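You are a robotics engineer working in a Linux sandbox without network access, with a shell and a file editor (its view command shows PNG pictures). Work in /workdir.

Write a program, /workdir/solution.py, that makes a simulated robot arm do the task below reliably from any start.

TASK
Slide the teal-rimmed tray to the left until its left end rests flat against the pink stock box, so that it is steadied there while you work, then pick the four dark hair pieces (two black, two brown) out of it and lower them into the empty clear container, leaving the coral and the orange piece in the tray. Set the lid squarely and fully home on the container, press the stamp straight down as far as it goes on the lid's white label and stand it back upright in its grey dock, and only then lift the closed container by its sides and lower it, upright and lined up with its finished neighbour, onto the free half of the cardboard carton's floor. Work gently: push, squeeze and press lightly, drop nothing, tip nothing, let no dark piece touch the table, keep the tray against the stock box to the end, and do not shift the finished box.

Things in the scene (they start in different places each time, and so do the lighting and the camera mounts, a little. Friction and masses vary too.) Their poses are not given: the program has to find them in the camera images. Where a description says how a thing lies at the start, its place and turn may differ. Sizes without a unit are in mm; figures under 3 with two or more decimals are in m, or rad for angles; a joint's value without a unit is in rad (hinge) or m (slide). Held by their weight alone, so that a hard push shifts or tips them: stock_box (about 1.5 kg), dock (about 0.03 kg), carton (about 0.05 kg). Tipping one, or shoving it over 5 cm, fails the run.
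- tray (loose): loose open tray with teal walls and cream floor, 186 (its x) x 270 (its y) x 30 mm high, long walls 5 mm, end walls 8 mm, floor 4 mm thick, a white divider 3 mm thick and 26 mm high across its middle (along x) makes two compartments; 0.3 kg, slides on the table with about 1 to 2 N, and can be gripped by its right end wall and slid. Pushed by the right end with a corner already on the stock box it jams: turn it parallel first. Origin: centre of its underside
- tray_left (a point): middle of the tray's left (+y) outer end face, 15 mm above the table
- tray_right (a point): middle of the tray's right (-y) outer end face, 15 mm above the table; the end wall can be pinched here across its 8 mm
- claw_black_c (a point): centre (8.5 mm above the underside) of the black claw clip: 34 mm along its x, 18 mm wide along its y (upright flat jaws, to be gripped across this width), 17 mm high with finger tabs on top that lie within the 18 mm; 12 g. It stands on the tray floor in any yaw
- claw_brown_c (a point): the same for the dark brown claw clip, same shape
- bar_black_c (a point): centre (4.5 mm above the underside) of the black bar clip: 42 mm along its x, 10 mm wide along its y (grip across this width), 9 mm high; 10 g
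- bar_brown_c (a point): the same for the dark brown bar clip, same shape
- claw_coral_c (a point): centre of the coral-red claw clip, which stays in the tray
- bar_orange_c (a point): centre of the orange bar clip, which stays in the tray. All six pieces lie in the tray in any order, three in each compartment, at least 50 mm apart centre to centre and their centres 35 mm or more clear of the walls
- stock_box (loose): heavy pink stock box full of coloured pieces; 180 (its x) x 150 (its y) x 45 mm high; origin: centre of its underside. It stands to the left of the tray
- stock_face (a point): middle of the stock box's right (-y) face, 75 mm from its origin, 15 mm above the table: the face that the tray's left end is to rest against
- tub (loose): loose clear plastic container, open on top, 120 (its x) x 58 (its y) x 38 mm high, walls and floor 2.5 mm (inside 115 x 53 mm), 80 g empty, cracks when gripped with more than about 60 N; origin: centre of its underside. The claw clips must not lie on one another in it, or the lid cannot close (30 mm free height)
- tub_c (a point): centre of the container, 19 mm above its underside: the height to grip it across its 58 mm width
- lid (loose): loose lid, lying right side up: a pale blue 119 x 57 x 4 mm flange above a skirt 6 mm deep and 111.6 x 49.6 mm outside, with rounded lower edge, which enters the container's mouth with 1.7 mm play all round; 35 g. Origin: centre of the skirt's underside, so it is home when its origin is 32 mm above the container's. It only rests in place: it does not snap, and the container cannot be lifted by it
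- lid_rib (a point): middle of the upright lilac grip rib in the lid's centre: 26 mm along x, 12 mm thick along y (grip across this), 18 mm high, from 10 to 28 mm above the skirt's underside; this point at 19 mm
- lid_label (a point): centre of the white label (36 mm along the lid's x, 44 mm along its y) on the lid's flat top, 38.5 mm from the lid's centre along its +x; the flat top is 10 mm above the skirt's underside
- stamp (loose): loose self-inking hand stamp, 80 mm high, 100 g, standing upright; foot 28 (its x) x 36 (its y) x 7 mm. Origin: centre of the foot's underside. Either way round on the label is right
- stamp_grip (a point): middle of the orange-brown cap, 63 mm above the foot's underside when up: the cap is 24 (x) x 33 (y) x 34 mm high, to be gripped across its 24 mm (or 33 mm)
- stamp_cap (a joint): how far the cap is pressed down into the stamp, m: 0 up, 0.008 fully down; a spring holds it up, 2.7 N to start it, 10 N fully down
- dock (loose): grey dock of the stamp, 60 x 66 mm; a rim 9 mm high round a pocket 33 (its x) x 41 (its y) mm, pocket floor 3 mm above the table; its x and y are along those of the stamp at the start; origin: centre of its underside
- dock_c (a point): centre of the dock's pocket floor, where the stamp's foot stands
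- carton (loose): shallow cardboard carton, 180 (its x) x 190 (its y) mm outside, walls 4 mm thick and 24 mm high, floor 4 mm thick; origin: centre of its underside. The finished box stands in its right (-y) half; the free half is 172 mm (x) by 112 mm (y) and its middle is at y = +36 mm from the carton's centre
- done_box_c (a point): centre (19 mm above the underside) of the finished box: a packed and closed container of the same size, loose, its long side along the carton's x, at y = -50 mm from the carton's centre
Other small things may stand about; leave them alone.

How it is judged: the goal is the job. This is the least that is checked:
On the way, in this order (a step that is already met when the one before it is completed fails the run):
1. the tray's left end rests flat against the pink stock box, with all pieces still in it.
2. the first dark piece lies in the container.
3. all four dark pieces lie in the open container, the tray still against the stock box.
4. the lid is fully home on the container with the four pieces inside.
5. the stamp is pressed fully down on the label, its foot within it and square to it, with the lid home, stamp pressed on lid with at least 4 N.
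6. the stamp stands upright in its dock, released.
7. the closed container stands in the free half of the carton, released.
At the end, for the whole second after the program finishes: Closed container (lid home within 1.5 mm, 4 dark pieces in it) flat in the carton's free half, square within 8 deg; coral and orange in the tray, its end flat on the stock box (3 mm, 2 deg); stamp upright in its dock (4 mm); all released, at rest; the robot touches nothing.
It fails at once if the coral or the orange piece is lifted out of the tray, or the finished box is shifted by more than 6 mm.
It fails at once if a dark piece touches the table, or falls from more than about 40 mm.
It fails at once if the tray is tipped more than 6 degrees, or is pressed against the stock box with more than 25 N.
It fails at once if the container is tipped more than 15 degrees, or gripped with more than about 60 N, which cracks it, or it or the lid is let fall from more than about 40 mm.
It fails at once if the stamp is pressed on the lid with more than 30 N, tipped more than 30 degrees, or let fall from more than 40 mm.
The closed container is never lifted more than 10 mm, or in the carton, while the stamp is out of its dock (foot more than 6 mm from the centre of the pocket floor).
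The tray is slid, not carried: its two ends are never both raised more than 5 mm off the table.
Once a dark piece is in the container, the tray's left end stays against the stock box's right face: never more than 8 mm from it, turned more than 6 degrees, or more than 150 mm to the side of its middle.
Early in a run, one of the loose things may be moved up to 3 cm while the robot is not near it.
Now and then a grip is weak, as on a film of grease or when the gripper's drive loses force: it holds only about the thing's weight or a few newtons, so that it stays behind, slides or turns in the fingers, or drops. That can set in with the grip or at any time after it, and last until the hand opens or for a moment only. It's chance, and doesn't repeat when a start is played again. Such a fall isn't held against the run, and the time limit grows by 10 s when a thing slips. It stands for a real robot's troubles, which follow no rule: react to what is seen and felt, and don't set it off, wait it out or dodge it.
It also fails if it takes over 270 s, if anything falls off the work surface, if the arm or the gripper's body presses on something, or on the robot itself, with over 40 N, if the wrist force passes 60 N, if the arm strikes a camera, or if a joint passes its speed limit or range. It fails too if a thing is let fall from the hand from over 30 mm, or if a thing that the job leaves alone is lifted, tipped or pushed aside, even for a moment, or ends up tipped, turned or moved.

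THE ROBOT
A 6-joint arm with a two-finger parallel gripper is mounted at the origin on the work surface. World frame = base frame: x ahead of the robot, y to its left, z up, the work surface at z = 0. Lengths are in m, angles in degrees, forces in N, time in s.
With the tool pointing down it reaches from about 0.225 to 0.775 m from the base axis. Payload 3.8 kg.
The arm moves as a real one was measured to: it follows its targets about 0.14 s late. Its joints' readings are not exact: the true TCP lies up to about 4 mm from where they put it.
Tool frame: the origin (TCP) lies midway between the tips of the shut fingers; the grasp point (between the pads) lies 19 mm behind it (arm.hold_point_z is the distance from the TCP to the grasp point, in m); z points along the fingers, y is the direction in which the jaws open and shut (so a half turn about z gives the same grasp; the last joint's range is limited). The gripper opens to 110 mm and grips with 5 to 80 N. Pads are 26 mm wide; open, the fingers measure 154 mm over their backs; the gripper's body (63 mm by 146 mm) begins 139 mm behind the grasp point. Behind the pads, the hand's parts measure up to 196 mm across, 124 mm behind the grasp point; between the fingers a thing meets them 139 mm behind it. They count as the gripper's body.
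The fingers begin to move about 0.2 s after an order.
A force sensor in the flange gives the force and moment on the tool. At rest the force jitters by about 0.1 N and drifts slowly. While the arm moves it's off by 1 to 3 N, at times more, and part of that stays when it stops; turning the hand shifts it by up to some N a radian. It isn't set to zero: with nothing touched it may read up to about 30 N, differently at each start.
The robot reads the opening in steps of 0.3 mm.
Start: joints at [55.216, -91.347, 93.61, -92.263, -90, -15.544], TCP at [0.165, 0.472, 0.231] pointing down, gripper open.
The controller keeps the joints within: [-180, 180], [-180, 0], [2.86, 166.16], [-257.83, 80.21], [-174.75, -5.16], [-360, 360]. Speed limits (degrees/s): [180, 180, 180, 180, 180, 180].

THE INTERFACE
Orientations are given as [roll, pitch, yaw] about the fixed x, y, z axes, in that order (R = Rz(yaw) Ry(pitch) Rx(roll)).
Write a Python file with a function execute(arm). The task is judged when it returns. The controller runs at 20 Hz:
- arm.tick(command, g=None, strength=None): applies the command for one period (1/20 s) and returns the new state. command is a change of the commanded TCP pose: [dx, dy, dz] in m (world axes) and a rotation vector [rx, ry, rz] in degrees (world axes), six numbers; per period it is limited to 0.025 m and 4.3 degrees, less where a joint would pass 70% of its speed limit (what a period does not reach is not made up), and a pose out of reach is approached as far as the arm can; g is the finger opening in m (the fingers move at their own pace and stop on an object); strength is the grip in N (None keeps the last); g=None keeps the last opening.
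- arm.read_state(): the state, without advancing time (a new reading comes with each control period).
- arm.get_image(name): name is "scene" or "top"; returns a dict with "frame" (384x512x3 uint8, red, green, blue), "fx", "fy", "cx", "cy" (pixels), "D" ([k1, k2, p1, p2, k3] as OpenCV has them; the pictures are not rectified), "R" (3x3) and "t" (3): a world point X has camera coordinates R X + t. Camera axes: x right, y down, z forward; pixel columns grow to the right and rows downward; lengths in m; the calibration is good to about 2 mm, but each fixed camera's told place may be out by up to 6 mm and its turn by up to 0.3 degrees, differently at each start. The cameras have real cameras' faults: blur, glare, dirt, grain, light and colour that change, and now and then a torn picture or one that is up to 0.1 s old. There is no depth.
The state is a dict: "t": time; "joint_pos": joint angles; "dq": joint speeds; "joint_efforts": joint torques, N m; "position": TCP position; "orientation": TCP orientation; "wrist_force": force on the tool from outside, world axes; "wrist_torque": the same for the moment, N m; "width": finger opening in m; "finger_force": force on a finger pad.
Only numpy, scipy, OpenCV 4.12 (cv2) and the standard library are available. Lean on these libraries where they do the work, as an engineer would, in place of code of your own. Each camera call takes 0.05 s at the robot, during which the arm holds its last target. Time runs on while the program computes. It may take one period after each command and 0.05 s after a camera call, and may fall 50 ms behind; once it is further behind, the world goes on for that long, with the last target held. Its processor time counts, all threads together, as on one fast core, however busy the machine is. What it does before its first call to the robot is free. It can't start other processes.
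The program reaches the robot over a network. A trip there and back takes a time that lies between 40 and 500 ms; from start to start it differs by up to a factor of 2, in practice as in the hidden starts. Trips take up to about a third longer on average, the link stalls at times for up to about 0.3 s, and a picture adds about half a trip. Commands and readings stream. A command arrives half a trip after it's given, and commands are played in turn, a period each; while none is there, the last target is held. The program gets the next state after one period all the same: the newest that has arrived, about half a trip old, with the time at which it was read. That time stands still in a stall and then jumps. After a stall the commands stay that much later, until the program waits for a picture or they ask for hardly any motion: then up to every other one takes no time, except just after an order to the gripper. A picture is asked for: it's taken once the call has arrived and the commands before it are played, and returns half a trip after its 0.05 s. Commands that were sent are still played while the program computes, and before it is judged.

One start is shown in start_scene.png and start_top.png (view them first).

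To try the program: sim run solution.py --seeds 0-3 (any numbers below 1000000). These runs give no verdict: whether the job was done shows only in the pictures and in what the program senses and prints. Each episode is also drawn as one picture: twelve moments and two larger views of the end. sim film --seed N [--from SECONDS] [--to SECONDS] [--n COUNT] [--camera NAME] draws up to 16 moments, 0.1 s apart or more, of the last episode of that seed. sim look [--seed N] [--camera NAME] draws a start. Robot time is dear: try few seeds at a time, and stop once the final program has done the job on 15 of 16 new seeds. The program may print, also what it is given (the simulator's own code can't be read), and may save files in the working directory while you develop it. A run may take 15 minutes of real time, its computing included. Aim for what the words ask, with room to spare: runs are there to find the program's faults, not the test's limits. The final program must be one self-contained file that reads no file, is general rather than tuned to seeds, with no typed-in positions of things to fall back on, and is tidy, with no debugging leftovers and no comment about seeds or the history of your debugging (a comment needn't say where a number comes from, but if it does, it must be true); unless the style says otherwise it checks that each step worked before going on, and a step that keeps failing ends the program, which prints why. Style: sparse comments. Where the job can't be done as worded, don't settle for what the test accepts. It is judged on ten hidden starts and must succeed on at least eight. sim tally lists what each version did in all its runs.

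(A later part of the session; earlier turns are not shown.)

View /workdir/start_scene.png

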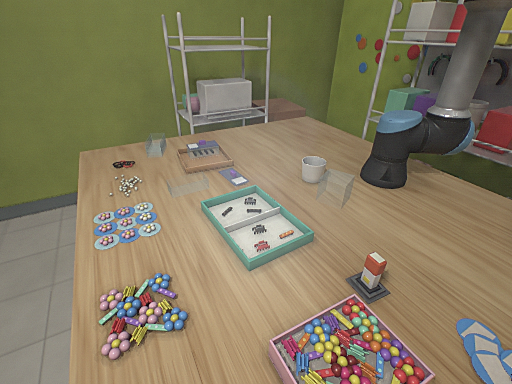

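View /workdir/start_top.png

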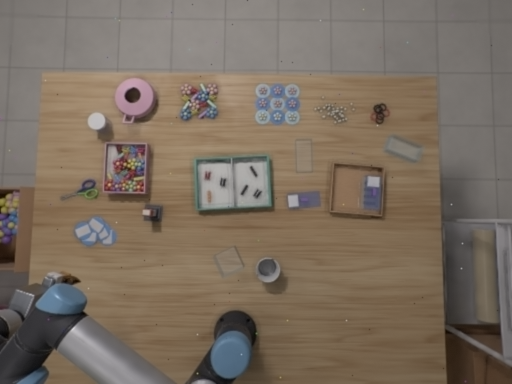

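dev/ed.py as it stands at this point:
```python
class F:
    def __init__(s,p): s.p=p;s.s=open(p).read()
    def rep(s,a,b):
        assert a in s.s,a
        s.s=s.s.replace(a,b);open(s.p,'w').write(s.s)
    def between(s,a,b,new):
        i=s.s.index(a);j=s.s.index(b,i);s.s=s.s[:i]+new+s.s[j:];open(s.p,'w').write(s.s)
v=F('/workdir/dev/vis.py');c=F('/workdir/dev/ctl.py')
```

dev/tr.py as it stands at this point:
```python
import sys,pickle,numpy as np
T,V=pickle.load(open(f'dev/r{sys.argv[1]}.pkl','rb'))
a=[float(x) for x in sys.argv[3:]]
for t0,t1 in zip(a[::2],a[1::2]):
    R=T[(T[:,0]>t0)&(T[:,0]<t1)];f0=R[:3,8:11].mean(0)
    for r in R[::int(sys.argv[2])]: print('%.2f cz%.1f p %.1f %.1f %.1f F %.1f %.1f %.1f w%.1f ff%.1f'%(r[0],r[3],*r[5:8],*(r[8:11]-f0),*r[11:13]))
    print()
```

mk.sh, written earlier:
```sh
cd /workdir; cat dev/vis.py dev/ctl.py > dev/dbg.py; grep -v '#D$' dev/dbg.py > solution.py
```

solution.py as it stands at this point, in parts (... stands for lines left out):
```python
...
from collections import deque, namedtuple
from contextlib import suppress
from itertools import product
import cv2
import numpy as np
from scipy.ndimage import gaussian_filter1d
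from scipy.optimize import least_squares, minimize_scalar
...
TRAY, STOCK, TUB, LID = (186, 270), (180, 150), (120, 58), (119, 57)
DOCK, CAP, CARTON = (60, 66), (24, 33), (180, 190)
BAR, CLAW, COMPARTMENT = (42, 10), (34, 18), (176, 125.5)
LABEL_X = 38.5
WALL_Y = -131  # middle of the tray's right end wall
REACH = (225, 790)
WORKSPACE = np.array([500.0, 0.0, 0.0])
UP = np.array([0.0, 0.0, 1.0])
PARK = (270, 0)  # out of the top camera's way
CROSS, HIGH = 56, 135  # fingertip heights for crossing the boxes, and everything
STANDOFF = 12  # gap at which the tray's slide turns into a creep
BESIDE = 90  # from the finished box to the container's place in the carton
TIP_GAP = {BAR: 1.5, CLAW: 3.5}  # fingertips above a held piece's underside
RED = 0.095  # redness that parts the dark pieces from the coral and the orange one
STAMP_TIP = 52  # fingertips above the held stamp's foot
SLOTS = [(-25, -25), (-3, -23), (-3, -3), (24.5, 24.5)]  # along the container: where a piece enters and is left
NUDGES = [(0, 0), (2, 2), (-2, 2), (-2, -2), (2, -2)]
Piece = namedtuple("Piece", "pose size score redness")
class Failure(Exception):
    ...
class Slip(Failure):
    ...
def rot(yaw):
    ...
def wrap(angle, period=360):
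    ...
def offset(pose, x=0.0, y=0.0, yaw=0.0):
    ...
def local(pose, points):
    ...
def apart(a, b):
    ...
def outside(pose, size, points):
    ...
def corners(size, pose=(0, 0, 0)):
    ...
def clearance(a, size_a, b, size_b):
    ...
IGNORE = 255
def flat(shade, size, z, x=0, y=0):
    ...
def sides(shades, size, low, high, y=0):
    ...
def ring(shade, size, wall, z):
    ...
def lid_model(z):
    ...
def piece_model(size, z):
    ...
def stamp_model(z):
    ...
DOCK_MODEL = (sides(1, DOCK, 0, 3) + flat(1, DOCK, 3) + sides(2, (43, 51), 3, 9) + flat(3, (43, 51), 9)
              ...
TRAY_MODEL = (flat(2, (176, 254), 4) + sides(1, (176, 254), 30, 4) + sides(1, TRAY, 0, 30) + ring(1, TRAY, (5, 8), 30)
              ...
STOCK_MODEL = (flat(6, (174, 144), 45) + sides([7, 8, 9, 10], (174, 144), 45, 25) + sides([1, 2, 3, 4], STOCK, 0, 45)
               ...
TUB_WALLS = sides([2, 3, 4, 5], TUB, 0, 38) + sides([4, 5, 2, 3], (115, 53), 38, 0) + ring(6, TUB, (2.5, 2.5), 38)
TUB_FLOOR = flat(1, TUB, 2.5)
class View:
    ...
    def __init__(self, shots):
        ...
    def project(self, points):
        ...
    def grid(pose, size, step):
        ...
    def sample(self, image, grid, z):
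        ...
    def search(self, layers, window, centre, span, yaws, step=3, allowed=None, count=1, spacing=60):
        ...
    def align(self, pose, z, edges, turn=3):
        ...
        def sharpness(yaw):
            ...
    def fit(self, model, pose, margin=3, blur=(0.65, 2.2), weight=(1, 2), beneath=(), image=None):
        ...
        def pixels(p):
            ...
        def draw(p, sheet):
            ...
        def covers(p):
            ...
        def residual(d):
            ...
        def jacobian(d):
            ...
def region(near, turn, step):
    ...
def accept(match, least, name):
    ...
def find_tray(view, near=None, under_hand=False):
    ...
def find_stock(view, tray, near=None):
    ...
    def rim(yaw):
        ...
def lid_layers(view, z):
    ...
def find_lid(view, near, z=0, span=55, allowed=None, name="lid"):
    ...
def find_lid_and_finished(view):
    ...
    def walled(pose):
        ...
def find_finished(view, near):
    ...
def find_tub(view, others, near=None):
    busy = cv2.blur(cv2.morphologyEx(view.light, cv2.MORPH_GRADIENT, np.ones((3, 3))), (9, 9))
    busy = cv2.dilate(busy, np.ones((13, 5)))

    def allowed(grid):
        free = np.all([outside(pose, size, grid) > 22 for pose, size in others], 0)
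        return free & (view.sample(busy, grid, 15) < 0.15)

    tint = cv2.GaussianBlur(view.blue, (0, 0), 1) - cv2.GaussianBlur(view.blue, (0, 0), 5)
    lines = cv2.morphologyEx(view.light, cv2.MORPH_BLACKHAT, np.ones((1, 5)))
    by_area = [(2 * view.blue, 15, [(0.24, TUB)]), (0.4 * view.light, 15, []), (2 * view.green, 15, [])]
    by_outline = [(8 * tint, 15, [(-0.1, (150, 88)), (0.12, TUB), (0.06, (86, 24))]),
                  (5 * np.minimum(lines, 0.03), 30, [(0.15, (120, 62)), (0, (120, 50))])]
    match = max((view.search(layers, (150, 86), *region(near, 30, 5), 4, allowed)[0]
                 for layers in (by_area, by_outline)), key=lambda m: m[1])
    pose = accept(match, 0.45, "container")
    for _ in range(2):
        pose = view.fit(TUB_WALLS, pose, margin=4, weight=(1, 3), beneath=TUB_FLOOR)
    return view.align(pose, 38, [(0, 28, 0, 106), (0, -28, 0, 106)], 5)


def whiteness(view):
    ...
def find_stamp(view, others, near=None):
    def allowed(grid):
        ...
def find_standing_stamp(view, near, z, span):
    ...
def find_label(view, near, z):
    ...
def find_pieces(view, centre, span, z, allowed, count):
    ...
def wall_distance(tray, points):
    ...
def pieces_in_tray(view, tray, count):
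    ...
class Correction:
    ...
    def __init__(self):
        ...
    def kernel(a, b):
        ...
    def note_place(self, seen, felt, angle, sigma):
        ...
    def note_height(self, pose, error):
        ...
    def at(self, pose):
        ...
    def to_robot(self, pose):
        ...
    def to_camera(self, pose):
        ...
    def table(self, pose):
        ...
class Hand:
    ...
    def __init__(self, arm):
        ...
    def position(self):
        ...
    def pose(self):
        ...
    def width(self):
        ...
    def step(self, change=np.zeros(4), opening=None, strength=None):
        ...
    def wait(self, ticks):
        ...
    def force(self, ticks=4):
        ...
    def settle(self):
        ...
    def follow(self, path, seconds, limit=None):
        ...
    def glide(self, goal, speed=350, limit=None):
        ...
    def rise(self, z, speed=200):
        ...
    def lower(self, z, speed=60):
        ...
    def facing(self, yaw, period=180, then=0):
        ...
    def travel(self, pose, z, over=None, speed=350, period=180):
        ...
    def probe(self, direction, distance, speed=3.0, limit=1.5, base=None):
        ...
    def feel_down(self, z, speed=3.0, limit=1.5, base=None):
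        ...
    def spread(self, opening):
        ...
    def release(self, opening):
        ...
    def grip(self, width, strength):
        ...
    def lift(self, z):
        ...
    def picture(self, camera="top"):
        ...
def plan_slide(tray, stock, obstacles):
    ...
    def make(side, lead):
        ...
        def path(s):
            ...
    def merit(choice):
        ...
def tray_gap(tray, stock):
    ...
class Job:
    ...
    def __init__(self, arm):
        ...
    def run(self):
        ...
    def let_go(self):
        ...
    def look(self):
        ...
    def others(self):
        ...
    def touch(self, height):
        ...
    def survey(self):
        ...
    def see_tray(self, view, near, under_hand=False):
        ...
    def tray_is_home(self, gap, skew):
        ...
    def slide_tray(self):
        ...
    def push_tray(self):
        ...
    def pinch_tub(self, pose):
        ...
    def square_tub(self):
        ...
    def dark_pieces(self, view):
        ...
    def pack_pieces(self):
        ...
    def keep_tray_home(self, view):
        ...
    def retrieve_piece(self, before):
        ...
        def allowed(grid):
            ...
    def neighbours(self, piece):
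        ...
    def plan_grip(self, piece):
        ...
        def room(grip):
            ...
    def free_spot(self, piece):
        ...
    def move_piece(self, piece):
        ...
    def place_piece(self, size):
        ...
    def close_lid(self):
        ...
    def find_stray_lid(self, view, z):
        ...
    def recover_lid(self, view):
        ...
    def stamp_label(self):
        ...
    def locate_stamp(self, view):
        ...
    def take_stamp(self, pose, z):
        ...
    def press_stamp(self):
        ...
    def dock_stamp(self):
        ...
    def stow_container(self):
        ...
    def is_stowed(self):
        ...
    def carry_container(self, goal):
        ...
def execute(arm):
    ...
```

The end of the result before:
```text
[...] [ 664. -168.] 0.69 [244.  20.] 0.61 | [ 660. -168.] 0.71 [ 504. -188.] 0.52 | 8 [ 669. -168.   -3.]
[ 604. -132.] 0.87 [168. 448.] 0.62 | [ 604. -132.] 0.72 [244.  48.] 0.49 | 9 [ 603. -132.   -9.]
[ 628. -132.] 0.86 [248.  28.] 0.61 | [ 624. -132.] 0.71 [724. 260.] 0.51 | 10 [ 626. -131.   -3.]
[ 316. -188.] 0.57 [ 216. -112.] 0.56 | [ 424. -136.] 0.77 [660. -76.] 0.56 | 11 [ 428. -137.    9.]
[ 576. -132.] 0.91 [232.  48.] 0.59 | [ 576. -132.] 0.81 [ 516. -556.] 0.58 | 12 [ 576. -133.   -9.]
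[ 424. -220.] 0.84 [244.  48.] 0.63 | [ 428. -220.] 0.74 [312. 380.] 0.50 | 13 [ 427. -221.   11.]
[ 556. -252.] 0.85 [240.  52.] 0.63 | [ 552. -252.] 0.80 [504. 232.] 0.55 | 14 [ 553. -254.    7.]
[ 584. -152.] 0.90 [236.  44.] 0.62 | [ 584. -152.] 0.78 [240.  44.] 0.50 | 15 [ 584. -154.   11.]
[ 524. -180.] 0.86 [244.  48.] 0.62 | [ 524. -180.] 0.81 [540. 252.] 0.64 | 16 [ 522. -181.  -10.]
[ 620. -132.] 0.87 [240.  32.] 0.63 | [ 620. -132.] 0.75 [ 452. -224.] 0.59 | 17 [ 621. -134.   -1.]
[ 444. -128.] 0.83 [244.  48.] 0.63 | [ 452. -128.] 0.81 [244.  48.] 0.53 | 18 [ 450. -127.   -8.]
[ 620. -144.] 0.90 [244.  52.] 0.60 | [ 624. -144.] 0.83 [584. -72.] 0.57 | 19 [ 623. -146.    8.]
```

```bash
cd /workdir/dev; python3 - <<'E'
from ed import *
v.between("    match = max((view.search(layers, (150, 86)","    pose = accept(match, 0.45, \"container\")",'''    match = view.search(by_area, (150, 86), *region(near, 30, 5), 4, allowed)[0]
    if match[1] < 0.75:
        match = max(match, view.search(by_outline, (150, 86), *region(near, 30, 5), 4, allowed)[0], key=lambda m: m[1])
''')
E
cd ..; sh dev/mk.sh; sim run dev/dbg.py --seeds 2,6,7,11 > dev/log2; grep -v ' pieces \|== ' dev/log2 | cut -c1-150
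```

```text
seed 2: ran (181.7 s, 4.31 s of it while the program computed)
  peaks (forces smoothed over 0.04 s; joint_speed as a share of its limit): {'wrist_N': 15.28, 'joint_speed': 0.55}
  printed:
    0.6 seen [560.1 112.7  -5.2] [547.6 373.3  -3.7] [ 446.4 -138.8    7.7] [ 484.  -395.3    4.6] [ 626.  -128.9    8.4] [366.6 298.    2.1] [0.7, 0.
    7.1 hover [ 0.4 -1.6  0.6]
    10.9 grip 8 30 5.7 30.0
    11.5 tray [560.3 110.3  -5. ] [ 0.2 -2.3  0.2] [547.6 373.2  -3.7] gap 51.53
    14.5 tray [533.2 152.8  -3.6] [0.  1.1 0.1] [547.7 373.8  -3.7] gap 11.42
    16.5 tray touched
    21.1 tray [532.9 159.8  -3.5] [-0.3  7.   0.2] [547.6 373.4  -3.4] gap 4.14
    21.1 twist 0.2
    21.1 fix [-0.  -0.1  0. ]
    21.1 tub [ 635.7 -101.4    8.1]
    25.9 grip 2.5 6 1.68 5.59
    30.5 grip 58 6 56.95 6.0
    36.5 touch [ 635.7 -101.4 -441.9] 1.14 expected 0.0 5.04
    40.4 tub [644.2 -99.2   8.9] [-8.5 -2.2 -0.8]
    40.4 tray [533.  160.2  -3.5] [ 0.1  0.5 -0. ] [547.6 373.5  -3.3] gap 3.74
    47.9 touch [ 475.5   79.7 -303. ] 0.47 expected 1.22 0.81
    49.0 grip 10 8 8.04 8.0
    55.6 set down False -0.18
    62.1 touch [ 572.7  248.2 -312. ] 0.95 expected 0.48 0.66
    63.8 grip 10 8 9.71 0.78
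    65.0 grip 10 8 8.04 8.0
    73.5 set down False -0.35
    79.3 grip 18 8 15.75 8.0
    86.5 set down False -0.17
    92.6 grip 18 8 15.75 8.0
    99.9 set down False -0.03
    104.5 lid [ 446.5 -138.8    7.7]
    109.2 touch [ 438.7 -140.3 -262.3] 0.31 expected 0.6 0.42
    110.3 grip 26 6 24.46 6.0
    115.0 grip 12 15 10.38 15.0
    122.4 lid down 0 0 -0.1
    124.2 lid proud -0.49
    127.8 lid seen [-0.5  2.1] -0.17
    127.8 stamp [366.5 298.5   2. ]
    132.2 grip 33 8 32.5 7.99
    137.0 grip 24 25 22.45 24.99
    144.3 stamp contact -0.27
    148.5 stamp press -9.58 [-1.5  0.4 10.6]
    156.3 dock 0 0 -0.1
    159.8 stamp [365.6 297.8   2.4] [-0.2  1.7 -6.1] {'tray': 0.77, 'stock box': 0.56, 'lid': 0.91, 'finished box': 0.84, 'container': 0.88, 'stamp in
    165.5 grip 58 18 56.95 18.0
    167.7 label [ 0. 16.  0.] 0.0
    175.2 stowed 0.28
    179.7 final [ 0.6 90.1] 0.29 [0.2 0.2 0. ]
    179.7 tray [532.9 160.1  -3.6] [-0.1 -0.1 -0. ] [547.6 373.5  -3.3] gap 3.88
    Done.
    179.7 id 68737
seed 6: ran (189.49 s, 3.71 s of it while the program computed)
  peaks (forces smoothed over 0.04 s; joint_speed as a share of its limit): {'wrist_N': 15.8, 'joint_speed': 0.5}
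  printed:
    0.6 seen [462.2  10.9  -0.9] [569.9 384.9  -0.8] [ 383.  -233.7  290.6] [ 581.6 -367.7   -5.5] [ 669.4 -167.9   -2.8] [338.3 341.2 -14.9] [0.76, 0
    7.3 hover [ 0.9 -1.3  0.1]
    11.2 grip 8 30 5.7 29.95
    11.9 tray [460.2   9.5  -0.4] [-2.  -1.4  0.5] [552.2 375.9  -0.9] gap 157.8
    17.1 tray [545.4 154.3   0.6] [-3.1  0.4  1.5] [552.2 376.   -0.9] gap 11.86
    20.6 tray touched
    25.2 tray [546.5 166.2  -0.3] [ 1.  11.9  0.7] [552.  376.7  -0.2] gap 0.58
    25.2 twist 0.69
    25.2 fix [0.  0.7 0. ]
    25.2 tub [ 670.2 -167.4   -2.6]
    30.2 grip 2.5 6 1.68 6.0
    34.9 grip 58 6 56.95 6.0
    40.7 touch [ 670.2 -166.8  -92.6] 1.23 expected 0.0 5.06
    44.9 tub [ 668.1 -167.    -2.6] [2.1 0.2 0. ]
    44.9 tray [546.8 166.6  -0.2] [0.3 0.4 0. ] [552.1 377.   -0.2] gap 0.41
    51.4 touch [ 543.2  214.1 -149.7] 0.79 expected 1.28 1.28
    52.5 grip 10 8 8.04 8.0
    60.1 set down False -0.24
    66.6 grip 10 8 8.04 8.0
    75.8 set down False -0.12
    81.7 grip 18 8 15.75 8.0
    88.6 set down False 0.13
    95.1 grip 18 8 15.75 7.99
    103.1 set down False -0.28
    108.1 lid [ 383.  -233.8  290.5]
    113.8 touch [ 384.9 -233.5 -159.5] 0.2 expected 1.26 0.96
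    115.0 grip 26 6 24.46 5.99
    119.8 grip 12 15 10.38 15.0
    127.7 lid down 0 0 -0.09
    129.4 lid proud -0.26
    133.3 lid seen [0.2 1.1] 0.59
    133.3 stamp [338.3 341.1 -14.8]
    137.9 grip 33 8 32.5 7.97
    142.8 grip 24 25 22.45 24.99
    150.7 stamp contact -0.1
    155.0 stamp press -9.58 [-0.9  0.8 10.8]
    163.5 dock 0 0 -0.68
    167.4 stamp [336.3 340.5 -15.8] [ -0.6  -0.6 182.3] {'tray': 0.79, 'stock box': 0.49, 'lid': 0.88, 'finished box': 0.81, 'container': 0.73, 'stamp
    173.1 grip 58 18 56.95 17.99
    175.7 label [0. 2. 0.] 3.76
    182.7 stowed 0.07
    187.7 final [ 1.4 90.6] 0.22 [-0.1  0.2 -0.1]
    187.7 tray [546.7 166.2  -0.3] [-0.1 -0.4 -0.1] [552.1 376.8  -0.3] gap 0.64
    Done.
    187.7 id 70584
seed 7: ran (197.5 s, 4.58 s of it while the program computed)
  peaks (forces smoothed over 0.04 s; joint_speed as a share of its limit): {'wrist_N': 15.02, 'joint_speed': 0.59}
  printed:
    0.5 seen [564.4  15.1   3.9] [585.5 385.4  -2.3] [ 419.4 -173.6  332.5] [ 341.1 -468.9   -1.6] [ 654.9 -189.     7.7] [384.  332.8 -22. ] [0.78, 0
    8.0 hover [0. 0. 0.]
    12.0 grip 8 30 5.7 29.99
    12.7 tray [563.9  15.3   3.9] [-0.5  0.3  0.1] [585.9 385.5  -2.4] gap 161.55
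    18.2 tray [574.3 163.7  -2.6] [-2.3  0.  -0.2] [586.3 385.3  -2.3] gap 11.94
    22.1 tray touched
    26.4 tray [575.6 176.7  -1.7] [ 1.3 13.   0.7] [586.6 387.   -1.9] gap 0.53
    26.4 twist 0.67
    26.4 fix [-0.  -0.1  0. ]
    26.4 tub [ 655.  -189.1    7.6]
    31.4 grip 2.5 6 1.68 6.0
    35.9 grip 58 6 56.95 6.0
    41.6 touch [ 655.  -189.2 -442.4] 1.49 expected 0.0 5.06
    45.7 tub [ 655.3 -189.3    7.8] [-0.3  0.1 -0.2]
    45.7 tray [575.6 176.7  -1.7] [-0.  0.  0.] [586.7 387.   -2. ] gap 0.57
    51.6 touch [ 533.6   74.7 -454.1] 0.86 expected 1.54 0.95
    52.6 grip 42 8 39.87 8.0
    54.0 regrasp [ 0.  0. 90.]
    66.1 grip 10 8 8.04 8.0
    72.9 set down False -0.23
    79.8 touch [ 536.7  256.8 -329.3] 1.06 expected 0.7 0.5
    80.8 grip 10 8 8.04 8.0
    89.8 set down False -0.2
    95.4 grip 18 8 16.08 8.0
    102.1 set down False -0.22
    107.8 grip 18 8 16.08 8.0
    114.7 set down False -0.09
    119.5 lid [ 442.1 -165.6  332.7]
    124.5 touch [ 441.9 -165.5 -297.3] 0.51 expected 1.12 0.58
    125.6 grip 26 6 24.46 6.0
    130.3 grip 12 15 10.38 15.0
    137.7 lid down 0 0 -0.11
    139.3 lid proud -0.26
    143.1 lid seen [-0.5  2.1] -0.02
    143.1 stamp [384.  332.6 -21.6]
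    147.5 grip 33 8 32.5 7.97
    152.1 grip 24 25 22.45 24.99
    159.6 stamp contact -0.46
    163.7 stamp press -9.66 [-1.4  2.  11.1]
    171.8 dock 0 0 -0.47
    175.6 stamp [382.8 331.8 -22.3] [  0.   -0.6 183. ] {'tray': 0.8, 'stock box': 0.51, 'lid': 0.93, 'finished box': 0.88, 'container': 0.89, 'stamp 
    181.6 grip 58 18 56.95 14.97
    183.7 label [-2.  6.  0.] 4.21
    191.2 stowed 2.52
    195.6 final [ 1.9 89.2] 0.09 [ 0.1 -0.1  0. ]
    195.6 tray [575.6 176.7  -1.7] [-0. -0. -0.] [586.8 386.9  -2. ] gap 0.48
    Done.
    195.6 id 51879
seed 11: ran (189.23 s, 6.8 s of it while the program computed)
  peaks (forces smoothed over 0.04 s; joint_speed as a share of its limit): {'wrist_N': 16.17, 'joint_speed': 0.63}
  printed:
    0.4 seen [531.  122.6  -4.1] [527.2 373.7  -4.3] [ 602.  -154.5   -3.4] [ 456.3 -394.5   -5.9] [ 426.3 -137.     9.2] [351.8 309.6  -7.1] [0.73, 0
    7.8 hover [-2.   2.1 -0.1]
    11.5 grip 8 30 5.7 29.99
    12.0 tray [528.5 124.7  -4.1] [-2.5  2.2  0. ] [533.4 354.7  -4.4] gap 19.71
    14.3 tray [517.4 130.7  -3.4] [ 1.1 -2.7  1. ] [533.3 353.5  -4.3] gap 13.32
    18.1 tray touched
    22.0 tray [517.9 144.5  -2.6] [ 0.5 13.8  1.8] [532.6 353.8  -4. ] gap -0.11
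    22.0 twist 1.5
    22.0 failure
    slide_tray: the tray is not flat against the stock box
    24.9 hover [-0.5  0.3 -0.9]
    28.7 grip 8 30 5.7 30.0
    29.2 tray [516.1 146.7  -3.9] [-1.8  2.2 -1.4] [533.2 354.5  -4.3] gap -1.45
    31.9 tray [531.  131.3  -4.7] [-0.7 -0.7 -0.4] [533.2 354.3  -3.9] gap 12.63
    35.4 tray touched
    39.4 tray [532.4 143.2  -4.9] [ 1.5 11.9 -0.7] [534.4 354.1  -4.2] gap 0.46
    39.4 twist 0.83
    39.4 fix [-0.  -0.4  0. ]
    39.4 tub [ 426.8 -136.8    9.2]
    44.1 grip 2.5 6 1.68 6.0
    48.5 grip 58 6 56.95 6.0
    54.6 touch [ 426.8 -137.2 -440.8] 0.49 expected 0.0 5.03
    57.6 tub [ 423.6 -137.9    9.7] [ 3.2  0.6 -0.4]
    57.6 tray [532.9 143.4  -4.7] [0.5 0.1 0.2] [534.4 354.2  -4.2] gap 0.36
    63.5 touch [ 573.6   49.7 -350.6] 0.9 expected 0.58 0.8
    64.5 grip 10 8 8.04 8.0
    71.5 set down False -0.4
    78.1 touch [ 585.9  222.5 -300.1] 1.15 expected 1.17 0.5
    79.2 grip 10 8 8.04 8.0
    80.3 LOOSENED 8.04 9.71 1.74
    88.5 set down True 3.91
    94.1 grip 18 8 15.75 8.0
    101.0 set down False -0.1
    106.1 grip 18 8 15.75 7.99
    112.1 set down False 0.11
    115.7 lid [ 602.2 -154.5   -3.5]
    120.8 touch [ 605.1 -154.3 -273.5] 0.85 expected 0.73 0.46
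    121.8 grip 26 6 24.46 6.0
    126.2 grip 12 15 10.38 15.0
    133.4 lid down 0 0 -0.58
    134.9 lid proud -0.57
    137.7 lid seen [-3.   1.8] 0.33
    137.7 stamp [351.6 309.4  -7.2]
    141.8 grip 33 8 32.16 8.0
    146.5 grip 24 25 22.45 24.97
    153.2 stamp contact 0.11
    157.3 stamp press -9.29 [-0.4  1.6 13.7]
    165.0 dock 0 0 -0.67
    168.6 stamp [349.3 309.6  -5.9] [-0.4 -1.7  3.3] {'tray': 0.69, 'stock box': 0.42, 'lid': 0.76, 'finished box': 0.7, 'container': 0.79, 'stamp in 
    174.3 grip 58 18 56.95 18.0
    176.2 label [-2.  4.  0.] -1.8
    183.0 stowed 0.46
    187.4 final [ 2.1 91.2] 0.14 [0.5 0.4 0. ]
    187.4 tray [533.4 142.5  -4.9] [ 0.6 -0.9 -0.2] [534.1 354.5  -4.3] gap 1.47
    Done.
    187.4 id 36418
seed 2 drawn, picture: /workdir/pics/film_32_2.png
seed 6 drawn, picture: /workdir/pics/film_32_6.png
seed 7 drawn, picture: /workdir/pics/film_32_7.png
seed 11 drawn, picture: /workdir/pics/film_32_11.png
4 run
```

```bash
cd /workdir; python3 dev/tr.py 68737 2 14.4 17.6 146 149; python3 dev/tr.py 70584 2 152.8 155.3;  python3 dev/tr.py 51879 5 181 191.5; python3 dev/tr.py 36418 2 155.5 157.5; grep -h 'stamp \[.*{' dev/log2 | sed 's/.*stamp in its/s/'
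```

View /workdir/pics/film_32_2.png

```text
14.53 cz18.3 p 524.4 23.3 18.2 F -0.1 0.2 -0.0 w5.7 ff30.0
14.98 cz18.3 p 524.4 23.3 18.2 F -0.1 -0.2 0.3 w5.7 ff30.0
15.08 cz18.3 p 524.4 23.3 18.2 F -0.4 -0.2 0.1 w5.7 ff30.0
15.18 cz18.3 p 524.4 23.5 18.2 F -0.3 -0.1 0.1 w5.7 ff30.0
15.28 cz18.3 p 524.4 23.9 18.1 F -0.7 -0.1 0.4 w5.7 ff30.0
15.38 cz18.3 p 524.5 24.6 18.2 F -0.5 0.2 0.3 w5.7 ff30.0
15.48 cz18.3 p 524.5 25.3 18.1 F -0.7 -0.2 1.2 w5.7 ff30.0
15.58 cz18.3 p 524.6 25.9 18.2 F -0.8 0.1 0.8 w5.7 ff30.0
15.68 cz18.3 p 524.6 26.1 18.1 F -0.6 -0.0 0.7 w5.7 ff30.0
15.78 cz18.3 p 524.6 26.2 18.1 F -0.8 0.0 0.8 w5.7 ff30.0
15.88 cz18.3 p 524.6 26.3 18.1 F -0.6 -0.0 0.5 w5.7 ff30.0
15.98 cz18.3 p 524.6 26.6 18.1 F -0.7 0.0 0.7 w5.7 ff30.0
16.08 cz18.3 p 524.6 27.0 18.1 F -1.2 0.0 1.0 w5.7 ff30.0
16.18 cz18.3 p 524.6 27.4 18.1 F -0.9 -0.3 0.8 w5.7 ff30.0
16.28 cz18.3 p 524.7 27.8 18.1 F -0.5 -0.1 0.3 w5.7 ff30.0
16.38 cz18.3 p 524.7 28.2 18.1 F -1.4 -1.0 0.8 w5.7 ff30.0
16.48 cz18.3 p 524.7 28.4 18.1 F -1.3 -1.8 0.8 w5.7 ff30.0
16.58 cz18.3 p 524.7 28.7 18.1 F -1.3 -1.7 0.7 w5.7 ff30.0
16.68 cz18.3 p 524.7 28.8 18.1 F -1.3 -0.1 0.0 w5.7 ff30.0
16.78 cz18.3 p 524.7 28.6 18.1 F -0.9 0.4 0.2 w5.7 ff30.0
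16.79 cz18.3 p 524.7 28.6 18.1 F -0.6 0.6 0.2 w5.7 ff30.0
16.98 cz18.3 p 524.7 28.7 18.1 F -0.9 -0.1 0.2 w5.7 ff30.0
17.08 cz18.3 p 524.7 28.8 18.1 F -1.0 -0.0 0.5 w5.7 ff30.0
17.18 cz18.3 p 524.7 28.9 18.1 F -1.9 -2.2 0.3 w5.7 ff30.0
17.28 cz18.3 p 524.8 29.0 18.2 F -1.4 -3.4 0.4 w5.7 ff30.0
17.38 cz18.3 p 524.8 29.0 18.2 F -1.3 -3.0 0.1 w5.7 ff30.0
17.48 cz18.3 p 524.8 28.9 18.2 F -0.8 -1.0 0.0 w5.7 ff30.0
17.58 cz18.3 p 524.8 28.9 18.2 F -0.9 -0.6 0.4 w5.7 ff30.0

146.03 cz88.2 p 674.1 -96.1 89.4 F 0.0 0.1 -0.3 w22.4 ff25.0
146.12 cz88.0 p 674.1 -96.1 89.2 F -0.2 0.1 0.3 w22.4 ff25.0
146.23 cz87.8 p 674.1 -96.1 89.0 F -0.1 0.1 0.2 w22.4 ff25.0
146.33 cz87.6 p 674.1 -96.1 88.8 F 0.1 0.2 0.7 w22.4 ff25.0
146.43 cz87.4 p 674.1 -96.1 88.6 F -0.4 0.2 0.5 w22.4 ff25.0
146.53 cz87.2 p 674.1 -96.1 88.5 F -0.2 0.2 0.5 w22.4 ff25.0
146.63 cz87.0 p 674.2 -96.1 88.3 F -0.1 0.3 0.7 w22.4 ff25.0
146.73 cz86.8 p 674.2 -96.1 88.1 F -0.3 -0.1 0.4 w22.4 ff25.0
146.83 cz86.6 p 674.2 -96.1 87.9 F -0.4 0.0 1.2 w22.4 ff25.0
146.93 cz86.4 p 674.2 -96.1 87.8 F -0.3 0.3 1.2 w22.4 ff25.0
147.03 cz86.2 p 674.2 -96.1 87.6 F -0.1 0.7 1.7 w22.4 ff25.0
147.13 cz86.0 p 674.2 -96.1 87.4 F -0.3 0.5 1.7 w22.4 ff25.0
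147.23 cz85.8 p 674.2 -96.1 87.2 F -0.0 0.0 1.7 w22.4 ff25.0
147.33 cz85.6 p 674.2 -96.1 87.0 F 0.1 0.3 1.8 w22.4 ff25.0
147.43 cz85.4 p 674.2 -96.1 86.8 F -0.5 0.6 2.1 w22.4 ff25.0
147.53 cz85.2 p 674.2 -96.1 86.7 F -0.9 0.6 3.8 w22.4 ff25.0
147.63 cz85.0 p 674.3 -96.1 86.7 F -1.4 0.7 5.2 w22.4 ff25.0
147.73 cz86.7 p 674.4 -96.2 86.6 F -1.4 0.5 6.4 w22.4 ff25.0
147.82 cz86.2 p 674.4 -96.2 86.6 F -1.4 0.8 7.6 w22.4 ff25.0
147.93 cz86.2 p 674.3 -96.2 86.9 F 0.4 -0.3 2.2 w22.4 ff25.0
148.03 cz86.1 p 674.3 -96.2 87.2 F 0.2 -0.0 1.7 w22.4 ff25.0
148.13 cz86.0 p 674.3 -96.2 87.2 F 0.8 -0.3 1.4 w22.4 ff25.0
148.23 cz86.0 p 674.3 -96.2 87.2 F 0.5 -0.1 1.3 w22.4 ff25.0
148.33 cz85.9 p 674.3 -96.2 87.1 F 0.4 -0.1 1.7 w22.4 ff25.0
148.43 cz85.8 p 674.3 -96.2 87.0 F 0.4 0.2 1.6 w22.4 ff25.0
148.53 cz86.0 p 674.3 -96.2 87.0 F 0.2 0.1 1.8 w22.4 ff25.0
148.63 cz87.7 p 674.3 -96.2 86.9 F 0.4 0.4 1.6 w22.4 ff25.0
148.73 cz90.4 p 674.3 -96.2 87.0 F 0.4 -0.2 1.5 w22.4 ff25.0
148.83 cz93.1 p 674.3 -96.1 88.1 F 0.7 0.4 0.2 w22.4 ff25.0
148.93 cz94.8 p 674.2 -96.1 90.2 F 1.2 -0.5 -1.6 w22.4 ff25.0

152.82 cz87.5 p 709.0 -168.5 88.9 F -0.2 0.1 -0.1 w22.4 ff25.0
152.92 cz87.3 p 709.0 -168.5 88.7 F -0.0 -0.1 0.2 w22.4 ff25.0
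153.02 cz87.1 p 709.0 -168.5 88.6 F 0.4 -0.0 0.0 w22.4 ff25.0
153.12 cz86.9 p 709.0 -168.5 88.4 F -0.0 0.4 0.8 w22.4 ff25.0
153.22 cz86.7 p 709.0 -168.5 88.2 F -0.0 0.1 1.4 w22.4 ff25.0
153.32 cz86.5 p 709.0 -168.5 88.0 F -0.1 0.0 1.2 w22.4 ff25.0
153.42 cz86.3 p 709.0 -168.5 87.8 F -0.3 0.1 1.1 w22.4 ff25.0
153.52 cz86.1 p 709.0 -168.5 87.7 F 0.1 -0.0 1.5 w22.4 ff25.0
153.62 cz85.9 p 709.0 -168.5 87.5 F 0.3 -0.2 2.0 w22.4 ff25.0
153.72 cz85.7 p 709.0 -168.5 87.3 F 0.2 -0.0 2.1 w22.4 ff25.0
153.82 cz85.5 p 709.0 -168.5 87.1 F -0.4 0.1 1.9 w22.4 ff25.0
153.92 cz85.3 p 709.0 -168.5 86.9 F -0.6 -0.0 1.8 w22.4 ff25.0
154.02 cz85.1 p 709.1 -168.5 86.8 F -0.9 -0.1 3.5 w22.4 ff25.0
154.12 cz84.9 p 709.1 -168.5 86.8 F -1.3 0.1 5.2 w22.4 ff25.0
154.22 cz84.7 p 709.1 -168.6 86.7 F -1.8 0.3 6.5 w22.4 ff25.0
154.32 cz86.2 p 709.2 -168.6 86.7 F -1.3 0.1 7.4 w22.4 ff25.0
154.42 cz86.3 p 709.2 -168.6 86.6 F -1.3 0.7 7.5 w22.4 ff25.0
154.52 cz86.2 p 709.1 -168.6 87.1 F -0.1 -0.0 2.2 w22.4 ff25.0
154.62 cz86.2 p 709.1 -168.6 87.3 F 0.1 -0.4 2.0 w22.4 ff25.0
154.72 cz86.1 p 709.1 -168.6 87.3 F 0.2 -0.0 2.1 w22.4 ff25.0
154.82 cz86.0 p 709.1 -168.6 87.3 F 0.4 0.1 1.7 w22.4 ff25.0
154.92 cz85.9 p 709.1 -168.6 87.2 F 0.6 -0.4 2.2 w22.4 ff25.0
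155.02 cz85.8 p 709.1 -168.6 87.2 F 0.4 -0.3 2.0 w22.4 ff25.0
155.12 cz86.7 p 709.1 -168.6 87.1 F -0.1 -0.5 2.0 w22.4 ff25.0
155.22 cz89.0 p 709.1 -168.6 87.0 F 0.1 -0.2 2.1 w22.4 ff25.0

181.03 cz10.5 p 654.8 -188.6 10.5 F -0.2 -0.1 -0.0 w70.0 ff0.0
181.28 cz10.5 p 654.8 -188.6 10.5 F -0.0 -0.0 0.0 w57.6 ff5.0
181.53 cz10.5 p 654.8 -188.6 10.5 F 0.2 -0.4 -0.2 w57.0 ff14.7
182.29 cz13.5 p 654.8 -188.6 10.5 F -0.0 -0.1 -0.1 w57.0 ff15.0
182.54 cz14.5 p 654.8 -188.6 13.7 F 0.3 -0.3 -2.5 w57.0 ff18.0
182.79 cz21.4 p 654.7 -188.5 14.4 F 0.0 -0.3 -2.9 w57.0 ff18.0
183.04 cz22.5 p 654.8 -188.6 21.4 F -0.1 0.2 -2.0 w57.0 ff18.0
183.79 cz24.1 p 654.7 -188.5 22.3 F 0.1 0.3 -2.2 w57.0 ff18.0
184.04 cz52.4 p 654.5 -188.4 29.7 F 0.7 -0.5 -3.3 w57.0 ff18.0
184.28 cz54.0 p 654.8 -188.8 52.0 F -0.2 -0.1 -1.7 w57.0 ff18.0
184.53 cz54.0 p 645.8 -194.1 53.7 F 0.7 -0.1 -1.8 w57.0 ff18.0
184.78 cz54.0 p 620.7 -209.6 53.8 F 0.9 0.7 -2.2 w57.0 ff18.0
185.04 cz54.0 p 580.1 -234.8 53.9 F 0.2 1.2 -2.0 w57.0 ff18.0
185.29 cz54.0 p 532.6 -264.2 53.9 F 1.9 -0.0 -2.0 w57.0 ff18.0
185.53 cz54.0 p 482.2 -295.3 53.9 F 0.8 -0.2 -2.2 w57.0 ff18.0
185.79 cz54.0 p 430.1 -327.3 53.9 F 0.1 -0.6 -1.9 w57.0 ff18.0
186.04 cz54.0 p 387.8 -353.3 53.9 F -0.4 -0.7 -2.8 w57.0 ff18.0
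186.15 cz54.0 p 373.2 -362.2 53.9 F -0.0 0.0 -2.4 w57.0 ff18.0
186.54 cz54.0 p 349.4 -376.7 53.9 F 0.7 0.3 -2.3 w57.0 ff18.0
186.79 cz54.0 p 344.0 -380.1 53.9 F 0.4 0.4 -2.2 w57.0 ff18.0
187.04 cz43.9 p 343.8 -380.3 52.6 F 0.3 0.8 -1.5 w57.0 ff18.0
187.28 cz39.3 p 343.8 -380.2 42.4 F 0.7 0.3 -2.9 w57.0 ff18.0
187.54 cz39.3 p 343.7 -380.2 39.2 F 0.6 0.2 -2.0 w57.0 ff18.0
187.79 cz37.3 p 343.8 -380.2 38.8 F 0.3 0.3 -2.0 w57.0 ff18.0
188.04 cz35.3 p 343.8 -380.2 36.9 F 0.5 0.6 -1.8 w57.0 ff18.0
188.28 cz33.3 p 343.8 -380.2 34.9 F 0.2 0.2 -1.7 w57.0 ff18.0
188.54 cz31.3 p 343.8 -380.2 32.9 F 0.3 0.0 -2.0 w57.0 ff18.0
188.79 cz29.3 p 343.8 -380.2 30.9 F 0.3 -0.2 -2.6 w57.0 ff18.0
189.04 cz27.3 p 343.8 -380.2 28.9 F 0.3 0.3 -2.2 w57.0 ff18.0
189.29 cz25.3 p 343.8 -380.2 26.9 F 0.1 0.3 -1.8 w57.0 ff18.0
189.54 cz23.3 p 343.8 -380.2 24.9 F 0.3 0.1 -2.1 w57.0 ff18.0
189.79 cz21.3 p 343.8 -380.2 22.9 F 0.5 0.2 -1.7 w57.0 ff18.0
190.04 cz19.3 p 343.8 -380.2 20.9 F 0.4 0.3 -1.8 w57.0 ff18.0
190.29 cz17.3 p 343.8 -380.2 18.9 F 0.2 0.6 -2.3 w57.0 ff18.0
190.54 cz16.5 p 343.8 -380.2 16.9 F 0.6 0.3 -1.9 w57.0 ff18.0
190.78 cz16.4 p 343.8 -380.2 16.4 F 0.7 0.6 -1.9 w57.0 ff18.0
191.04 cz15.6 p 343.8 -380.2 16.1 F 0.5 0.0 -1.7 w57.0 ff18.0
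191.29 cz15.9 p 343.8 -380.3 15.7 F -1.3 2.4 4.9 w57.0 ff18.0

155.52 cz86.9 p 465.1 -131.1 87.8 F -0.2 0.2 -0.3 w22.4 ff25.0
155.61 cz86.7 p 465.2 -131.2 87.7 F 0.1 -0.2 0.1 w22.4 ff25.0
155.72 cz86.5 p 465.2 -131.2 87.5 F 0.3 -0.0 0.1 w22.4 ff25.0
155.82 cz86.3 p 465.2 -131.2 87.3 F 0.4 0.2 0.4 w22.4 ff25.0
155.92 cz86.1 p 465.2 -131.2 87.1 F -0.1 -0.0 0.4 w22.4 ff25.0
156.02 cz85.9 p 465.2 -131.2 86.9 F 0.3 0.2 0.3 w22.4 ff25.0
156.11 cz85.7 p 465.2 -131.2 86.7 F 0.0 0.5 0.7 w22.4 ff25.0
156.22 cz85.5 p 465.2 -131.2 86.5 F -0.4 0.2 1.2 w22.4 ff25.0
156.32 cz85.3 p 465.2 -131.2 86.4 F -0.4 0.3 2.4 w22.4 ff25.0
156.42 cz85.1 p 465.3 -131.2 86.3 F -1.0 0.3 4.5 w22.4 ff25.0
156.51 cz86.3 p 465.4 -131.3 86.2 F -1.0 1.0 6.7 w22.4 ff25.0
156.62 cz85.8 p 465.4 -131.3 86.2 F -1.1 1.0 6.7 w22.4 ff25.0
156.72 cz85.8 p 465.3 -131.2 86.4 F 0.2 0.5 0.7 w22.4 ff25.0
156.82 cz85.7 p 465.3 -131.2 86.5 F 0.7 0.2 0.8 w22.4 ff25.0
156.92 cz85.6 p 465.3 -131.2 86.4 F 0.2 0.3 1.2 w22.4 ff25.0
157.02 cz85.5 p 465.3 -131.3 86.4 F 0.2 0.1 1.5 w22.4 ff25.0
157.12 cz85.5 p 465.3 -131.3 86.4 F -0.2 0.3 2.2 w22.4 ff25.0
157.22 cz85.4 p 465.3 -131.3 86.3 F -0.3 0.4 3.2 w22.4 ff25.0
157.32 cz85.6 p 465.3 -131.3 86.3 F -0.6 0.1 4.3 w22.4 ff25.0
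157.41 cz87.2 p 465.3 -131.3 86.3 F -0.7 0.6 4.1 w22.4 ff25.0

s dock': 0.82, 'stamp standing upright': 0.9}
s dock': 0.81, 'stamp standing upright': 0.89}
s dock': 0.81, 'stamp standing upright': 0.86}
s dock': 0.89, 'stamp standing upright': 0.92}
```

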